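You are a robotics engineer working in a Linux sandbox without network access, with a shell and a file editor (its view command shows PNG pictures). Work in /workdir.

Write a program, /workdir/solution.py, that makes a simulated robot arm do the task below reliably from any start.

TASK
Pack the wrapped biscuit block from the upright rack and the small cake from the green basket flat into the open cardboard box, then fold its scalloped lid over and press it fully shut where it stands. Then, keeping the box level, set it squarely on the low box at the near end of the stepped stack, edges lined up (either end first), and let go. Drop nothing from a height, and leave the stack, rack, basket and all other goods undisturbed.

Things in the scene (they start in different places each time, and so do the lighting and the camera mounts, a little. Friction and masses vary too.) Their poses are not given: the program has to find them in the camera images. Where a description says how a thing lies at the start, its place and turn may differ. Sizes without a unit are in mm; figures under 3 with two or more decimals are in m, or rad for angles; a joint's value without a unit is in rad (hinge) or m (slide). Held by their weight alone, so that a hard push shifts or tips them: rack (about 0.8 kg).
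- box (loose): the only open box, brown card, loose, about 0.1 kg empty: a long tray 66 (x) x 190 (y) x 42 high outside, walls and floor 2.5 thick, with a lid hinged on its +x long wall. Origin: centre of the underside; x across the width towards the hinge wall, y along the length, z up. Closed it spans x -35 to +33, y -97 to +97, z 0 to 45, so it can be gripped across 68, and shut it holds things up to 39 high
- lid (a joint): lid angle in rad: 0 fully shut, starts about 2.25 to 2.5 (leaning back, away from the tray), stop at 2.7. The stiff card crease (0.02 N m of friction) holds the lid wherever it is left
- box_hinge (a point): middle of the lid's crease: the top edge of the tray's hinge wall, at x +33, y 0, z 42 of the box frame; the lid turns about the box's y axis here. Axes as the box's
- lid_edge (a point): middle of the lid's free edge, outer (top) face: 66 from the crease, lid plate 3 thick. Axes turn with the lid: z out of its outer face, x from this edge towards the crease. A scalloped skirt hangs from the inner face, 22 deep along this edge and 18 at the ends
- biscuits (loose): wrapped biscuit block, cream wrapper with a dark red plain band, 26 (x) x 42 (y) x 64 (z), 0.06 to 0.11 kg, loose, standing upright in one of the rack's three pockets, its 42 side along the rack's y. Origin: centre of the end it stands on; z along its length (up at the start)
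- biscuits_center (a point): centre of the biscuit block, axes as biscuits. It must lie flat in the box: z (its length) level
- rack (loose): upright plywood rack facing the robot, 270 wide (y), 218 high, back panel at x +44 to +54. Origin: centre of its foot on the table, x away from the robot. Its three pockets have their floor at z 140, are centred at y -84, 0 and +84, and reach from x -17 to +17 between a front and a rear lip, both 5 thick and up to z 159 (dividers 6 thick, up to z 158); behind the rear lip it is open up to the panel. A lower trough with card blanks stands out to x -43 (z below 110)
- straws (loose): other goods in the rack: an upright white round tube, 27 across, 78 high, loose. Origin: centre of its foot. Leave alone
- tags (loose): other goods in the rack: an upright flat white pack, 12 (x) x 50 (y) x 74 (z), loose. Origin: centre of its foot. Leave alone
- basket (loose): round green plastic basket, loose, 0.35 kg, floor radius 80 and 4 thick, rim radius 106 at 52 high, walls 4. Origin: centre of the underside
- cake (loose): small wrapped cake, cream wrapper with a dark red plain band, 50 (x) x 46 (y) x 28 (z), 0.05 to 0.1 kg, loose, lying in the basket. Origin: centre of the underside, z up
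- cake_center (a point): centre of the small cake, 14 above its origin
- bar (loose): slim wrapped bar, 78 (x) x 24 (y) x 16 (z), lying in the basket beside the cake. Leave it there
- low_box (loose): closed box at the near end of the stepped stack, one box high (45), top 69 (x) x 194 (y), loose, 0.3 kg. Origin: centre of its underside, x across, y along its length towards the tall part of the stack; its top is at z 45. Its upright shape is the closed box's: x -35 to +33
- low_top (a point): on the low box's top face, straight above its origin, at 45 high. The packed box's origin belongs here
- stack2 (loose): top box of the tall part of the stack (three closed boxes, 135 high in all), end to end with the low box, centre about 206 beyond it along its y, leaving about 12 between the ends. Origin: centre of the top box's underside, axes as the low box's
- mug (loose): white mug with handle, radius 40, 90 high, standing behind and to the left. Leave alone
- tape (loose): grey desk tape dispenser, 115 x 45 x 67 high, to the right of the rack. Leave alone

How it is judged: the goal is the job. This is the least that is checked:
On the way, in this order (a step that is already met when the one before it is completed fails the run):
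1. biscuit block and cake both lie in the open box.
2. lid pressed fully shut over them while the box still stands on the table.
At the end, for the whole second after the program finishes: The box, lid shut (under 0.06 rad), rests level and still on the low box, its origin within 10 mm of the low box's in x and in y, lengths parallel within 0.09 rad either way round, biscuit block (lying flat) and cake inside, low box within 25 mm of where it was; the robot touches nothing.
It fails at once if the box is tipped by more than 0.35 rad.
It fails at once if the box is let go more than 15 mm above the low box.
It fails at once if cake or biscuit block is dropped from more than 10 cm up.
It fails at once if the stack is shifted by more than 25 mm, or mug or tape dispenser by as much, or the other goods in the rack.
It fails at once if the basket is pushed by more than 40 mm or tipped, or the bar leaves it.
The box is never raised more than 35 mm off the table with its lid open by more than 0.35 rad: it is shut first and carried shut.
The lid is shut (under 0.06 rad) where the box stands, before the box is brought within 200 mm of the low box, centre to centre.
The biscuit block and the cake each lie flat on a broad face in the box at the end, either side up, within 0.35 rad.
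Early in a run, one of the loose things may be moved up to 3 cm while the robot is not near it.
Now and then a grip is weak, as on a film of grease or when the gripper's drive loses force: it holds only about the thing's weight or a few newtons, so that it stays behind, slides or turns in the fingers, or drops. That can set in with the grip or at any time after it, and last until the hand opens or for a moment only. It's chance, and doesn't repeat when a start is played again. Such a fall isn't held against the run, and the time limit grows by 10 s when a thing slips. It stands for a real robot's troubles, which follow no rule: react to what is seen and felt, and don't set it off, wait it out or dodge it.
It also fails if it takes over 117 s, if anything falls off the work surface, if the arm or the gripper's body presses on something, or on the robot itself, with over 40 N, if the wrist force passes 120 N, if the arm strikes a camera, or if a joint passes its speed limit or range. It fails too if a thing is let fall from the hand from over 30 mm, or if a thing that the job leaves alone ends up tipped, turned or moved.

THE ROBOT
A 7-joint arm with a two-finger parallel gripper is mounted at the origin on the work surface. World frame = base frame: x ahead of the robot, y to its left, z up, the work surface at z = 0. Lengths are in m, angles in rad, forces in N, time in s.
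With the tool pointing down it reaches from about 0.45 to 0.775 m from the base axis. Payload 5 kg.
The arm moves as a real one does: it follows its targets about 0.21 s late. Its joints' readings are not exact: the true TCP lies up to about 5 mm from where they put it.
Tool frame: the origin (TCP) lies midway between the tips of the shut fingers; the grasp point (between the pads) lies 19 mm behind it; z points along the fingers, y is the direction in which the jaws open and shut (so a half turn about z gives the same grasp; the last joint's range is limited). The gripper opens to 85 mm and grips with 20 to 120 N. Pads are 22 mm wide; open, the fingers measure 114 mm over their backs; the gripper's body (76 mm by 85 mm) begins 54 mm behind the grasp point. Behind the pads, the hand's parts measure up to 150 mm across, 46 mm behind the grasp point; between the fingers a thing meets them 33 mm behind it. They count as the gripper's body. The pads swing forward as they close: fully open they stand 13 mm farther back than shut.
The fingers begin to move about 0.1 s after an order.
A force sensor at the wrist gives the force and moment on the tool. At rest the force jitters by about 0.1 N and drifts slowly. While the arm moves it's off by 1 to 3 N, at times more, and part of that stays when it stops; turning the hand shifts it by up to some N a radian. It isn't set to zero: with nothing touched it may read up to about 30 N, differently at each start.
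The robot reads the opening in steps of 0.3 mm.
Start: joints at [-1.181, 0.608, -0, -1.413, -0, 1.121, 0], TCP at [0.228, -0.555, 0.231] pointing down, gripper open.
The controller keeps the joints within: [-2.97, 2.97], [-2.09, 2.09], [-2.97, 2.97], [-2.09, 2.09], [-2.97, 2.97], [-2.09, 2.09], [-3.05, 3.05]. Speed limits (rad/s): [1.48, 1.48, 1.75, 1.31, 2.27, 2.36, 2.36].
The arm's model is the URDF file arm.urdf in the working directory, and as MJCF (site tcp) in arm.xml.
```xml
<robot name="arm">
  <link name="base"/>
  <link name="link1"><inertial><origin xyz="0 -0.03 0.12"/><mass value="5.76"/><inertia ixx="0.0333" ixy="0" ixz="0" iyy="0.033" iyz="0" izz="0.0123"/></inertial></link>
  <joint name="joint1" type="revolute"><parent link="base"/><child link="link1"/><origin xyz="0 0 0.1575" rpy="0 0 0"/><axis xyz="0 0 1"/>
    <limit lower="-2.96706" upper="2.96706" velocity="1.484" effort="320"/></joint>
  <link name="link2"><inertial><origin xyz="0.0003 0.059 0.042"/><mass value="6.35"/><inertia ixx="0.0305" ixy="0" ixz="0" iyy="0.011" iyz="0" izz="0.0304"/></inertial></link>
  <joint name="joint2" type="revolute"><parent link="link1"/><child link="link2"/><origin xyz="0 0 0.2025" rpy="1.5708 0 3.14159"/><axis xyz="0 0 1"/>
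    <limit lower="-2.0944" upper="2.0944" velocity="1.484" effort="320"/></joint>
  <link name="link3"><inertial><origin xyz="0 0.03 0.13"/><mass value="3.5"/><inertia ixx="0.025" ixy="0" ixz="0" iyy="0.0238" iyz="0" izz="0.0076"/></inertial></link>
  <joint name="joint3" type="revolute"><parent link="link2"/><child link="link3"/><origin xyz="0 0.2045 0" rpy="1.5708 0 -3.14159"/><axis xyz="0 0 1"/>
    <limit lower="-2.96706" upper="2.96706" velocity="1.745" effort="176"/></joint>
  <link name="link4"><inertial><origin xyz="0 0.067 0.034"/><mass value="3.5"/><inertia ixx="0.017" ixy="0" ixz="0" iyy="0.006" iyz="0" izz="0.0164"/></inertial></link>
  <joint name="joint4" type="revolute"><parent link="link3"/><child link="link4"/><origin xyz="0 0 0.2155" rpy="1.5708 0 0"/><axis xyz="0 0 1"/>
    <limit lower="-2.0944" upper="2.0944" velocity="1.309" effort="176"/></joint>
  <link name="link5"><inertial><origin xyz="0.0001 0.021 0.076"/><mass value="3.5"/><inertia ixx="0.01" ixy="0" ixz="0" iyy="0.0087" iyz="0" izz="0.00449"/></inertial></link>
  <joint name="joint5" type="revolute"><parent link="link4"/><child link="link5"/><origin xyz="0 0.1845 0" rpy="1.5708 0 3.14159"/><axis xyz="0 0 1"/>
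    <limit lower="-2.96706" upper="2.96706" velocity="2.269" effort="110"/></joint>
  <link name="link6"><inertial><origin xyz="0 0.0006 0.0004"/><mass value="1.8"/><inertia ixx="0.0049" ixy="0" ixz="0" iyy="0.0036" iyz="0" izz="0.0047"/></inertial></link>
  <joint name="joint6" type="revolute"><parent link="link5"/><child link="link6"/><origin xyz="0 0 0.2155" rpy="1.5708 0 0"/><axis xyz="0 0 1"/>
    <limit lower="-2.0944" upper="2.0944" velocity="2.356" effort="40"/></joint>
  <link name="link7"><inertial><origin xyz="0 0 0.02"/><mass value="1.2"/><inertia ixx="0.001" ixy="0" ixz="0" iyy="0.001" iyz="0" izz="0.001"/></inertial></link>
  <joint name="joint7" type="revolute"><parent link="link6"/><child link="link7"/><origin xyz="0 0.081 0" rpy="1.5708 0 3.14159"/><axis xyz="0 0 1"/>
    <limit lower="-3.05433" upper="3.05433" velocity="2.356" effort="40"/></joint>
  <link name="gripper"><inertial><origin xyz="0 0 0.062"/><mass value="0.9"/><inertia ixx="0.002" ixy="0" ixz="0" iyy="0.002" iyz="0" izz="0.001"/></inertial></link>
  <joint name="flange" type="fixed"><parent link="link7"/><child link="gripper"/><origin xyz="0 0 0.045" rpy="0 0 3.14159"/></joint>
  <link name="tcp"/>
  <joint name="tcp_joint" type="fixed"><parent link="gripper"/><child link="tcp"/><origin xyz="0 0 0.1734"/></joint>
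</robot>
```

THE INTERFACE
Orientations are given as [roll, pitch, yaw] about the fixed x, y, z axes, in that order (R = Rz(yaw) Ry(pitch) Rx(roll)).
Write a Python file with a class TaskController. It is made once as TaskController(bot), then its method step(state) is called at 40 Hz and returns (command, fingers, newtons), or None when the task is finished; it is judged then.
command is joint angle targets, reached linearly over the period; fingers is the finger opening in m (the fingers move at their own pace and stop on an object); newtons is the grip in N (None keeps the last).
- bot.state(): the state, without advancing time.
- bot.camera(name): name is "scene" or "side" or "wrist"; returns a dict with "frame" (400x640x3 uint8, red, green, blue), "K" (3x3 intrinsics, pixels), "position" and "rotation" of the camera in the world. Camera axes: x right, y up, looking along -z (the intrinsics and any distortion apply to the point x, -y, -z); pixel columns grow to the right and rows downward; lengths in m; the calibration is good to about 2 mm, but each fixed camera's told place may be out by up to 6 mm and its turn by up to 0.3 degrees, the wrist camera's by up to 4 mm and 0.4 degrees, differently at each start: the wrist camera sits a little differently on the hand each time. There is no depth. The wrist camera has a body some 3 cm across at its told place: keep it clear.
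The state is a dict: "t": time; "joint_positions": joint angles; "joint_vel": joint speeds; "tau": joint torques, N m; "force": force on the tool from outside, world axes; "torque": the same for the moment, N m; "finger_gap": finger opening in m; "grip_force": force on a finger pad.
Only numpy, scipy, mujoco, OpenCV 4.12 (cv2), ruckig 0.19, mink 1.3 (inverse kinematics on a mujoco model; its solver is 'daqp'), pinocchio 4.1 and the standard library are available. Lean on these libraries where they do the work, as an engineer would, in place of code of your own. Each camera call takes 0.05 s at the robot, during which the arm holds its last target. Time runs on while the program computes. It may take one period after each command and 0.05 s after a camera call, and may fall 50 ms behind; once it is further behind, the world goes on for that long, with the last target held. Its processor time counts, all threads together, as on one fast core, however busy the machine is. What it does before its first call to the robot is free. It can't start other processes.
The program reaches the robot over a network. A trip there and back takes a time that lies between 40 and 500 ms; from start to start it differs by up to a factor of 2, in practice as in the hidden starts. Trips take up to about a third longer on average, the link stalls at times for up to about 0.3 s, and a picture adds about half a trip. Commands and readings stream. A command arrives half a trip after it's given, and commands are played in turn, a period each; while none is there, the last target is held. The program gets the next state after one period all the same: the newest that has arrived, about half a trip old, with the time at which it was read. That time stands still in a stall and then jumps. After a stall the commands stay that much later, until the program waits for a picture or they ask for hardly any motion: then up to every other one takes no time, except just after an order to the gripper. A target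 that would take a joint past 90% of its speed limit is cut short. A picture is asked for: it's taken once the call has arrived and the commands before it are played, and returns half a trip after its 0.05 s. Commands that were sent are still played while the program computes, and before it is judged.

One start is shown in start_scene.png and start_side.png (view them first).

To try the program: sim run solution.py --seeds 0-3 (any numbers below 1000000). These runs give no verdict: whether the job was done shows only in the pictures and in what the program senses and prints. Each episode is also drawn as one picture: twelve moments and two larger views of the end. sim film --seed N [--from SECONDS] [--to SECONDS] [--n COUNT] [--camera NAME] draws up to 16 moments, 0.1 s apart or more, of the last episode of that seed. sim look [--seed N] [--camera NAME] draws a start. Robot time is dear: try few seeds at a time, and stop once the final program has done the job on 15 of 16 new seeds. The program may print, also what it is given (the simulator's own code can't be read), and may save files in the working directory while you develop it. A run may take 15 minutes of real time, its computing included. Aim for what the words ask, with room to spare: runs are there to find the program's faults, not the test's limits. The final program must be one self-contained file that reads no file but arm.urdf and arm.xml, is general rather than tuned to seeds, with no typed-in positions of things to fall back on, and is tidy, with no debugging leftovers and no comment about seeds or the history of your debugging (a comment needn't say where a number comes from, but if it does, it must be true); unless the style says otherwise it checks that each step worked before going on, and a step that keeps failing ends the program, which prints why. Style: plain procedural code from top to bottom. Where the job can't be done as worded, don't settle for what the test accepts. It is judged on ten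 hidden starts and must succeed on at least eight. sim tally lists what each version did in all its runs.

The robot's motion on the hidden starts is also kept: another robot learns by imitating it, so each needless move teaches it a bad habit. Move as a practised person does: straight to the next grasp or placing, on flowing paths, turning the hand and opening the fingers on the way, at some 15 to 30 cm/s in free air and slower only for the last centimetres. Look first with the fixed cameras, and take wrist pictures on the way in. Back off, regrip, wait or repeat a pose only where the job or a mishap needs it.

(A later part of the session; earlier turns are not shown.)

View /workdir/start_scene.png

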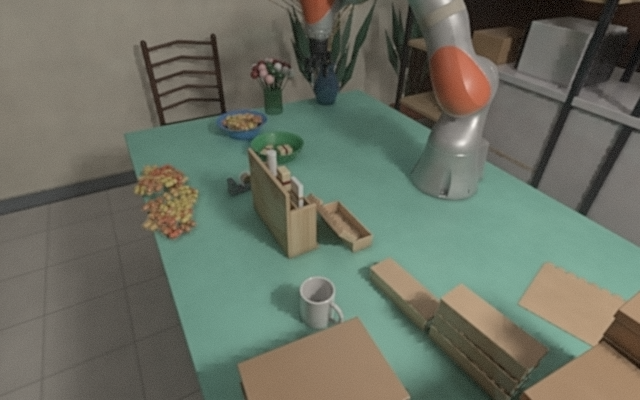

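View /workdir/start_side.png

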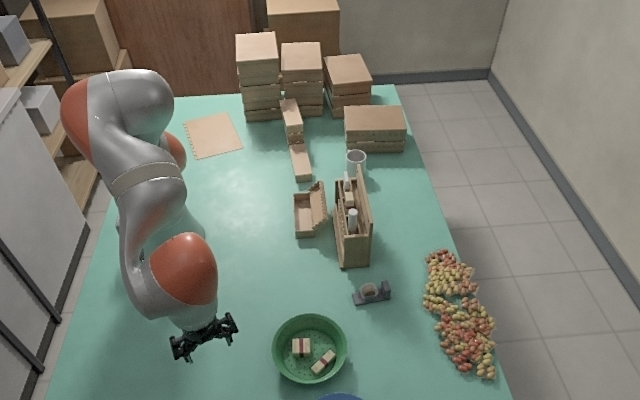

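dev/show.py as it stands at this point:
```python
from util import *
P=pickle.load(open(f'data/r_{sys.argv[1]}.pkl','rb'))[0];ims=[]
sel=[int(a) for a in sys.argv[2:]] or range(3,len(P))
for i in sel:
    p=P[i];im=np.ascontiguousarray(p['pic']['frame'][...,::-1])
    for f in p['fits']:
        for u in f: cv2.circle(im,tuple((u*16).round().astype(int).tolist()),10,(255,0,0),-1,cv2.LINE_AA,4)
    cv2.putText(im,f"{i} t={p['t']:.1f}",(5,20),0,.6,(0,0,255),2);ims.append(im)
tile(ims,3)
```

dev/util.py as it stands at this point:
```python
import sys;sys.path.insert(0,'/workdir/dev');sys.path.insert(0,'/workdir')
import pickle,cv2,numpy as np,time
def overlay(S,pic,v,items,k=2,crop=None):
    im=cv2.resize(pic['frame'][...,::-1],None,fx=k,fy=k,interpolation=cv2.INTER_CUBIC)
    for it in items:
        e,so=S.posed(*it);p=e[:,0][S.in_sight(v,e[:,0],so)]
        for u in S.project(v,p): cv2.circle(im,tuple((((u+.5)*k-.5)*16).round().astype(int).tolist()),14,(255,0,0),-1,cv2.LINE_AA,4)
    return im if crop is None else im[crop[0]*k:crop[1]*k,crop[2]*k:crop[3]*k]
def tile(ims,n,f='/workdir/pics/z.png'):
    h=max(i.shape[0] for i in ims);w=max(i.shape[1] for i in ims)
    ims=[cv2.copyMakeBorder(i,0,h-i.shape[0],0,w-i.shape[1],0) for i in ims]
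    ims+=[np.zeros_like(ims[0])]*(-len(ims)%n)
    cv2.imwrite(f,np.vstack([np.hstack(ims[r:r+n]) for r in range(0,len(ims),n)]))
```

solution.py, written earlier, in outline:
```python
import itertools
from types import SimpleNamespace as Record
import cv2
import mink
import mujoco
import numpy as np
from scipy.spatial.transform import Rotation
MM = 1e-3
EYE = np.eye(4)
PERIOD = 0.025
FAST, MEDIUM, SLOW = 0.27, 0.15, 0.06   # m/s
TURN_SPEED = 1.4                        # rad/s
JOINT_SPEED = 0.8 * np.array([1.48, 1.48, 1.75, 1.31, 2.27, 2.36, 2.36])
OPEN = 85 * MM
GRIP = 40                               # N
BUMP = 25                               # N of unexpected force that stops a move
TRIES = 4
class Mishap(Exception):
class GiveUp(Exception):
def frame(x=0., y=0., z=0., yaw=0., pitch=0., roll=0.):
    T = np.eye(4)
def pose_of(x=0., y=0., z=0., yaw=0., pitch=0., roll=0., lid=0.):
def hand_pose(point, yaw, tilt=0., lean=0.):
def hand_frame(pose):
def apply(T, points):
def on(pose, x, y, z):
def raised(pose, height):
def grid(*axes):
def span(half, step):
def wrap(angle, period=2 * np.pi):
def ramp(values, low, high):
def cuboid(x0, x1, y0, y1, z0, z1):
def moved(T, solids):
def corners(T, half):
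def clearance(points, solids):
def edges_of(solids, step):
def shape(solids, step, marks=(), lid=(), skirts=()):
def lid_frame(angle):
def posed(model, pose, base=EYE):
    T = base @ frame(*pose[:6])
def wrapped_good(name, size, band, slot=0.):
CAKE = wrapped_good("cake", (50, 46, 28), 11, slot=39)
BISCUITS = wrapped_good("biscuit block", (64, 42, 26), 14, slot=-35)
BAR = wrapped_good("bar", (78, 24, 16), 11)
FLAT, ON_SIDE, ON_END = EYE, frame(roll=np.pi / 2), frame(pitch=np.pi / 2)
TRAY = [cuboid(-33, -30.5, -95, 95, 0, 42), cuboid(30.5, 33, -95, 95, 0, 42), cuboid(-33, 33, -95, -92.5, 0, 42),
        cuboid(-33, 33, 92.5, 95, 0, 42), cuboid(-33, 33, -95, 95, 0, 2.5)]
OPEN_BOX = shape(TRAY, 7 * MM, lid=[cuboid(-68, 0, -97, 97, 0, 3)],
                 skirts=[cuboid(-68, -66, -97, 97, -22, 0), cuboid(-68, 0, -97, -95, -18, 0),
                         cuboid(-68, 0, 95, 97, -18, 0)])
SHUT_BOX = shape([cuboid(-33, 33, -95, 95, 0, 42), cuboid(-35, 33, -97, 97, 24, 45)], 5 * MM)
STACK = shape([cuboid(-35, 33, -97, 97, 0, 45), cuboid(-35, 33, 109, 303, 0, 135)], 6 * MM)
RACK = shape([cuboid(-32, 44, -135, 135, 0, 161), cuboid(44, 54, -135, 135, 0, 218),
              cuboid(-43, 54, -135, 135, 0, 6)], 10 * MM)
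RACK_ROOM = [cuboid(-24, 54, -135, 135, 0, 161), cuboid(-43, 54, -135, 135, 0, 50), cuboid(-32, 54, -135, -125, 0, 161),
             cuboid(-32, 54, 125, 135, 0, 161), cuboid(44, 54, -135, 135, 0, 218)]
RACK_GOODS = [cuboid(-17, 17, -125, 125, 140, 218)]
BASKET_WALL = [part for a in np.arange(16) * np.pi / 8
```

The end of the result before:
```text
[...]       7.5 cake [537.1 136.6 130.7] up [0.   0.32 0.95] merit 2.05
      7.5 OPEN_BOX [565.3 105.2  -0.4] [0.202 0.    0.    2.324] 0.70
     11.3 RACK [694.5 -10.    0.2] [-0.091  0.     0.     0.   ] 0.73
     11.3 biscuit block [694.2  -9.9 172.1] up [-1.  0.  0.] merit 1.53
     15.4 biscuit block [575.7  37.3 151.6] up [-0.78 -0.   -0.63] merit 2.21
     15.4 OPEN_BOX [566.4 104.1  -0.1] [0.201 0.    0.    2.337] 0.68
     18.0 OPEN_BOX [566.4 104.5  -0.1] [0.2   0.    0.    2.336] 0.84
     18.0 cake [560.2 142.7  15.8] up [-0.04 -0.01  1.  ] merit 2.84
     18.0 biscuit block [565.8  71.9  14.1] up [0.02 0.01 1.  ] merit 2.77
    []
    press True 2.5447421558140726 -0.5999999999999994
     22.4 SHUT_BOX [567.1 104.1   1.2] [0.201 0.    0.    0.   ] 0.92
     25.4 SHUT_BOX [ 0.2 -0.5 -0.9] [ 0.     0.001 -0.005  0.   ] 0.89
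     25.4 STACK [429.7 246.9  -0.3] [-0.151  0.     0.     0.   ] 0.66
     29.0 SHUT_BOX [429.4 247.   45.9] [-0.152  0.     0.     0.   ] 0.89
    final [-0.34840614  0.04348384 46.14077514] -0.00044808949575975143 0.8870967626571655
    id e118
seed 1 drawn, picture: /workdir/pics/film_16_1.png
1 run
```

```bash
cd /workdir; python dev/show.py e118; cat > dev/trace.py <<'E'
from util import *
import solution as S
P,log,*_=pickle.load(open(f'data/r_{sys.argv[1]}.pkl','rb'));a,b=map(float,sys.argv[2:4]);n=int(sys.argv[4]) if len(sys.argv)>4 else 4
rig=S.make_rig(None);np.set_printoptions(suppress=True,linewidth=200)
L=[l for l in log if a<=l[0]['t']<=b and l[1]];F0=L[0][0]['force']
for st,r,p in L[::n]:
    rig.state=st;print(f"{st['t']:.2f}",(p[:3]*1e3).round(1),(S.measured_hand(rig)[:3,3]*1e3).round(1),(st['force']-F0).round(1),f"gap {r[1]*1e3:.0f} {st['finger_gap']*1e3:.1f} N {st['grip_force']:.0f}")
E
python dev/trace.py e118 19 22.4; echo;python dev/trace.py e118 26.3 28.6;echo; python dev/trace.py e118 16.5 17.6 3; echo; python dev/trace.py e118 8.4 9.8
```

View /workdir/pics/z.png

View /workdir/pics/film_16_1.png

```text
19.01 [603.8 137.6  81.7] [588.2 111.5 115.5] [0. 0. 0.] gap 85 85.0 N 0
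19.10 [603.7 137.6  73.8] [594.8 121.9 107.5] [ 1.   1.4 -0.7] gap 85 85.0 N 0
19.20 [603.5 137.5  66.2] [599.6 130.2  98.3] [ 0.7  0.9 -0.5] gap 85 85.0 N 0
19.30 [603.4 137.5  61.2] [602.1 134.5  89.7] [ 1.   0.6 -1.1] gap 85 85.0 N 0
19.40 [603.3 137.5  60.1] [603.1 136.3  81.5] [ 1.2 -0.1 -0.7] gap 85 85.0 N 0
19.50 [603.2 137.5  60.1] [603.4 137.1  73.6] [ 0.6  0.7 -0.3] gap 85 85.0 N 0
19.59 [601.4 137.1  61.2] [603.4 137.3  67.6] [ 0.4  0.1 -1. ] gap 85 85.0 N 0
19.71 [596.1 136.1  65.2] [603.3 137.4  62.9] [ 0.1  0.  -0.6] gap 85 85.0 N 0
19.81 [589.5 134.7  70.8] [603.2 137.5  61.3] [ 0.9 -0.  -0.7] gap 85 85.0 N 0
19.90 [582.4 133.3  76.1] [602.2 137.3  61.1] [ 0.8  0.5 -1.1] gap 85 85.0 N 0
20.01 [574.8 131.7  80.5] [599.  136.6  63.3] [ 2.2  0.6 -0.2] gap 85 85.0 N 1
20.09 [566.7 130.1  84. ] [595.1 135.8  66.5] [ 1.9  0.9 -0.2] gap 85 85.0 N 1
20.19 [558.1 128.3  86.2] [589.1 134.6  71.2] [1.1 0.7 0.1] gap 85 85.0 N 0
20.29 [548.8 126.4  86.6] [582.2 133.2  75.9] [ 1.2  0.8 -1. ] gap 85 85.0 N 0
20.40 [539.2 124.5  85.3] [574.1 131.6  80.3] [ 0.7  0.3 -0.9] gap 85 85.0 N 0
20.50 [530.  122.6  82.3] [566.  129.9  83.4] [ 1.1  0.7 -0.7] gap 85 85.0 N 0
20.60 [521.5 120.9  77.6] [557.2 128.2  85.2] [ 0.3 -0.2 -0.5] gap 85 85.0 N 0
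20.70 [514.1 119.4  71.3] [548.1 126.3  85.4] [1.5 0.5 0.8] gap 85 85.0 N 0
20.79 [508.1 118.2  63.6] [539.6 124.6  84.1] [0.7 0.7 0.9] gap 85 85.0 N 0
20.90 [504.1 117.4  54.8] [529.9 122.6  80.8] [ 0.1 -1.  -0.1] gap 85 85.0 N 0
20.99 [502.  117.   47.1] [522.5 121.1  76.5] [ 0.7  0.5 -0. ] gap 85 85.0 N 0
21.10 [501.5 116.8  43.4] [514.7 119.5  69.7] [0.6 0.4 0.2] gap 85 85.0 N 0
21.20 [501.5 116.8  42.8] [509.1 118.4  62.1] [ 0.1  0.8 -0.7] gap 85 85.0 N 0
21.29 [501.5 116.8  42.6] [505.6 117.7  55.1] [ 0.9  0.8 -0.5] gap 85 85.0 N 0
21.40 [501.5 116.8  42.2] [503.2 117.2  48.6] [ 0.6  0.1 -0.6] gap 85 85.0 N 0
21.50 [501.5 116.8  41.8] [502.2 117.   45.3] [ 0.6  0.6 -0.8] gap 85 85.0 N 0
21.61 [501.5 116.8  41.4] [501.7 116.9  43.6] [0.8 0.3 0.1] gap 85 85.0 N 0
21.70 [501.5 116.8  41.8] [501.8 116.9  43.1] [ 0.4  0.2 11.4] gap 85 85.0 N 6
21.79 [502.  116.7  47.2] [501.9 116.9  42.8] [-0.8  0.2 19.1] gap 85 85.0 N 10
21.90 [507.2 115.7  59.3] [501.9 116.9  42.5] [-2.3 -0.2 27. ] gap 85 85.0 N 14
22.00 [523.6 112.6  71.1] [501.9 116.9  42.6] [-2.2 -0.3 23.2] gap 85 85.0 N 12
22.10 [546.8 108.2  79.2] [501.9 116.8  44.6] [ 0.6  0.9 -1.5] gap 85 85.0 N 0
22.20 [562.6 105.2  83.8] [504.6 116.3  51.4] [ 0.1  0.8 -1.1] gap 85 85.0 N 0
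22.30 [566.4 104.5  84.8] [513.9 114.7  61. ] [ 0.6  1.  -0. ] gap 85 85.0 N 0

26.31 [469.1 174.7  71.4] [495.7 127.1  70.9] [0. 0. 0.] gap 0 68.1 N 47
26.42 [462.  187.6  71.5] [489.4 138.5  71. ] [-1.5  0.1  0.2] gap 0 68.1 N 47
26.52 [454.8 200.5  71.5] [482.8 150.5  71.1] [-0.6  0.4  0.4] gap 0 68.1 N 47
26.62 [447.6 213.4  71.6] [475.3 164.1  71.2] [-1.4  0.5 -0.2] gap 0 68.1 N 47
26.72 [440.4 226.3  71.7] [468.8 175.8  71.3] [-2.   0.6  0.7] gap 0 68.1 N 47
26.82 [433.8 238.3  70.7] [461.7 188.6  71.4] [-1.8  0.   0.6] gap 0 68.1 N 47
26.90 [429.8 245.4  67.6] [455.7 199.3  71.5] [-1.8  1.1  1.9] gap 0 68.1 N 47
27.02 [428.8 247.2  63.3] [446.8 215.4  71.5] [-1.2  1.4  1.3] gap 0 68.1 N 47
27.12 [428.6 247.5  59. ] [440.5 226.7  71.1] [-2.   0.8  1.5] gap 0 68.1 N 47
27.22 [428.6 247.5  54.5] [434.9 236.6  69.4] [-1.5  1.6  1.2] gap 0 68.1 N 47
27.32 [428.6 247.5  50.4] [431.5 242.6  66.4] [-1.5  1.3  1.2] gap 0 68.1 N 47
27.41 [428.6 247.5  48.2] [429.9 245.3  62.9] [-1.4  1.3  0.9] gap 0 68.1 N 47
27.52 [428.6 247.5  47.9] [429.1 246.7  58.5] [-1.3  0.5  1. ] gap 0 68.1 N 47
27.62 [428.6 247.5  47.9] [428.7 247.2  54.3] [-1.1  1.   1. ] gap 0 68.1 N 47
27.72 [428.6 247.5  47.9] [428.6 247.3  51.1] [-1.3  0.9  0.3] gap 85 68.1 N 47
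27.82 [428.6 247.5  47.9] [428.6 247.4  49.2] [-0.8  1.3  2.4] gap 85 68.1 N 46
27.92 [428.6 247.5  47.9] [428.7 247.5  48.5] [-0.3  0.7  2.8] gap 85 68.1 N 45
28.02 [428.6 247.5  47.9] [428.6 247.5  48.1] [-1.2  0.9  3.7] gap 85 71.6 N 0
28.12 [428.6 247.5  49.4] [428.6 247.5  48. ] [-1.   0.9  3.6] gap 85 84.3 N 0
28.22 [428.6 247.5  55.7] [428.6 247.5  47.9] [-1.1  1.   3.2] gap 85 85.0 N 0
28.31 [428.6 247.5  65.3] [428.6 247.5  47.9] [-1.1  0.9  3.4] gap 85 85.0 N 0
28.42 [428.6 247.5  75.3] [428.6 247.5  48.7] [-1.   0.6  2.8] gap 85 85.0 N 0
28.52 [428.6 247.5  87.7] [428.5 247.5  52. ] [-0.7  0.5  3.5] gap 85 85.0 N 0

16.52 [572.1  61.5  62.7] [572.4  61.2 102. ] [0. 0. 0.] gap 0 40.9 N 41
16.58 [572.1  61.5  58.5] [572.3  61.3  92.6] [ 0.4  0.1 -0.5] gap 0 40.9 N 41
16.66 [572.1  61.5  55.4] [572.3  61.4  83.3] [ 0.4 -0.3 -0.2] gap 0 40.9 N 41
16.74 [572.1  61.5  54. ] [572.2  61.4  75. ] [0.8 0.8 0.1] gap 0 40.9 N 41
16.81 [572.1  61.5  53.8] [572.2  61.4  69.6] [ 0.5  0.4 -0.1] gap 0 40.9 N 41
16.89 [572.1  61.5  53.8] [572.1  61.5  64. ] [1.2 0.1 0.1] gap 0 40.9 N 41
16.96 [572.1  61.5  53.8] [572.1  61.5  60.4] [ 1.  -0.   0.6] gap 0 40.9 N 41
17.03 [572.1  61.5  53.8] [572.1  61.5  57.5] [ 0.9 -0.1  0.1] gap 50 40.9 N 41
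17.12 [572.1  61.5  53.8] [572.   61.5  55.6] [0.8 0.1 0. ] gap 50 40.9 N 41
17.18 [572.1  61.5  53.8] [572.1  61.5  54.8] [0.7 0.4 0.2] gap 50 40.9 N 41
17.25 [572.1  61.5  53.8] [572.1  61.5  54.3] [0.8 0.3 0.2] gap 50 40.9 N 41
17.34 [572.1  61.5  54.1] [572.1  61.5  54.1] [0.7 0.1 1.3] gap 50 48.8 N 0
17.41 [572.1  61.5  57.7] [572.1  61.5  54. ] [0.6 0.2 1.2] gap 50 49.9 N 0
17.48 [572.2  61.7  68.6] [572.1  61.5  53.9] [0.8 0.3 1.5] gap 50 49.9 N 0
17.56 [572.5  63.5  85.4] [572.1  61.5  53.9] [0.7 0.1 1.4] gap 85 49.9 N 0

8.42 [557.7 143.4  61.2] [550.6 148.  115.8] [0. 0. 0.] gap 0 49.2 N 41
8.52 [557.7 143.4  49.1] [554.4 145.2 102.9] [-1.3 -0.4 -1.9] gap 0 49.2 N 41
8.62 [557.7 143.4  41.4] [556.6 143.5  88.8] [-0.5  0.2 -3. ] gap 0 49.2 N 41
8.72 [557.7 143.4  35.4] [557.6 142.9  74.6] [-0.7 -0.5 -2.8] gap 0 49.2 N 41
8.82 [557.7 143.4  30.3] [558.  142.8  61.4] [-0.4 -0.9 -2.7] gap 0 49.2 N 41
8.92 [557.7 143.4  28.2] [558.  142.8  50.8] [-1.4 -0.  -2.9] gap 0 49.2 N 41
9.01 [557.7 143.4  28. ] [558.  142.9  43.2] [-0.8 -0.3 -3. ] gap 0 49.2 N 41
9.12 [557.7 143.4  28. ] [557.9 143.1  35.7] [-0.7 -0.2 -2.2] gap 0 49.2 N 41
9.21 [557.7 143.4  28. ] [557.8 143.2  32.1] [-0.4 -0.3 -1.9] gap 58 49.2 N 41
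9.32 [557.7 143.4  28. ] [557.7 143.3  29.4] [-0.6 -0.1 -2.1] gap 58 49.2 N 41
9.42 [557.7 143.4  28. ] [557.7 143.4  28.6] [-0.5 -0.  -2.1] gap 58 49.2 N 41
9.52 [557.7 143.4  28.1] [557.7 143.4  28.2] [-0.5 -0.2 -1.1] gap 58 56.1 N 0
9.62 [557.7 143.4  31.8] [557.7 143.4  28.1] [-0.4 -0.1 -1.2] gap 58 58.1 N 0
9.72 [557.7 143.4  42.9] [557.7 143.5  28. ] [-0.3 -0.2 -1.2] gap 58 58.1 N 0
```

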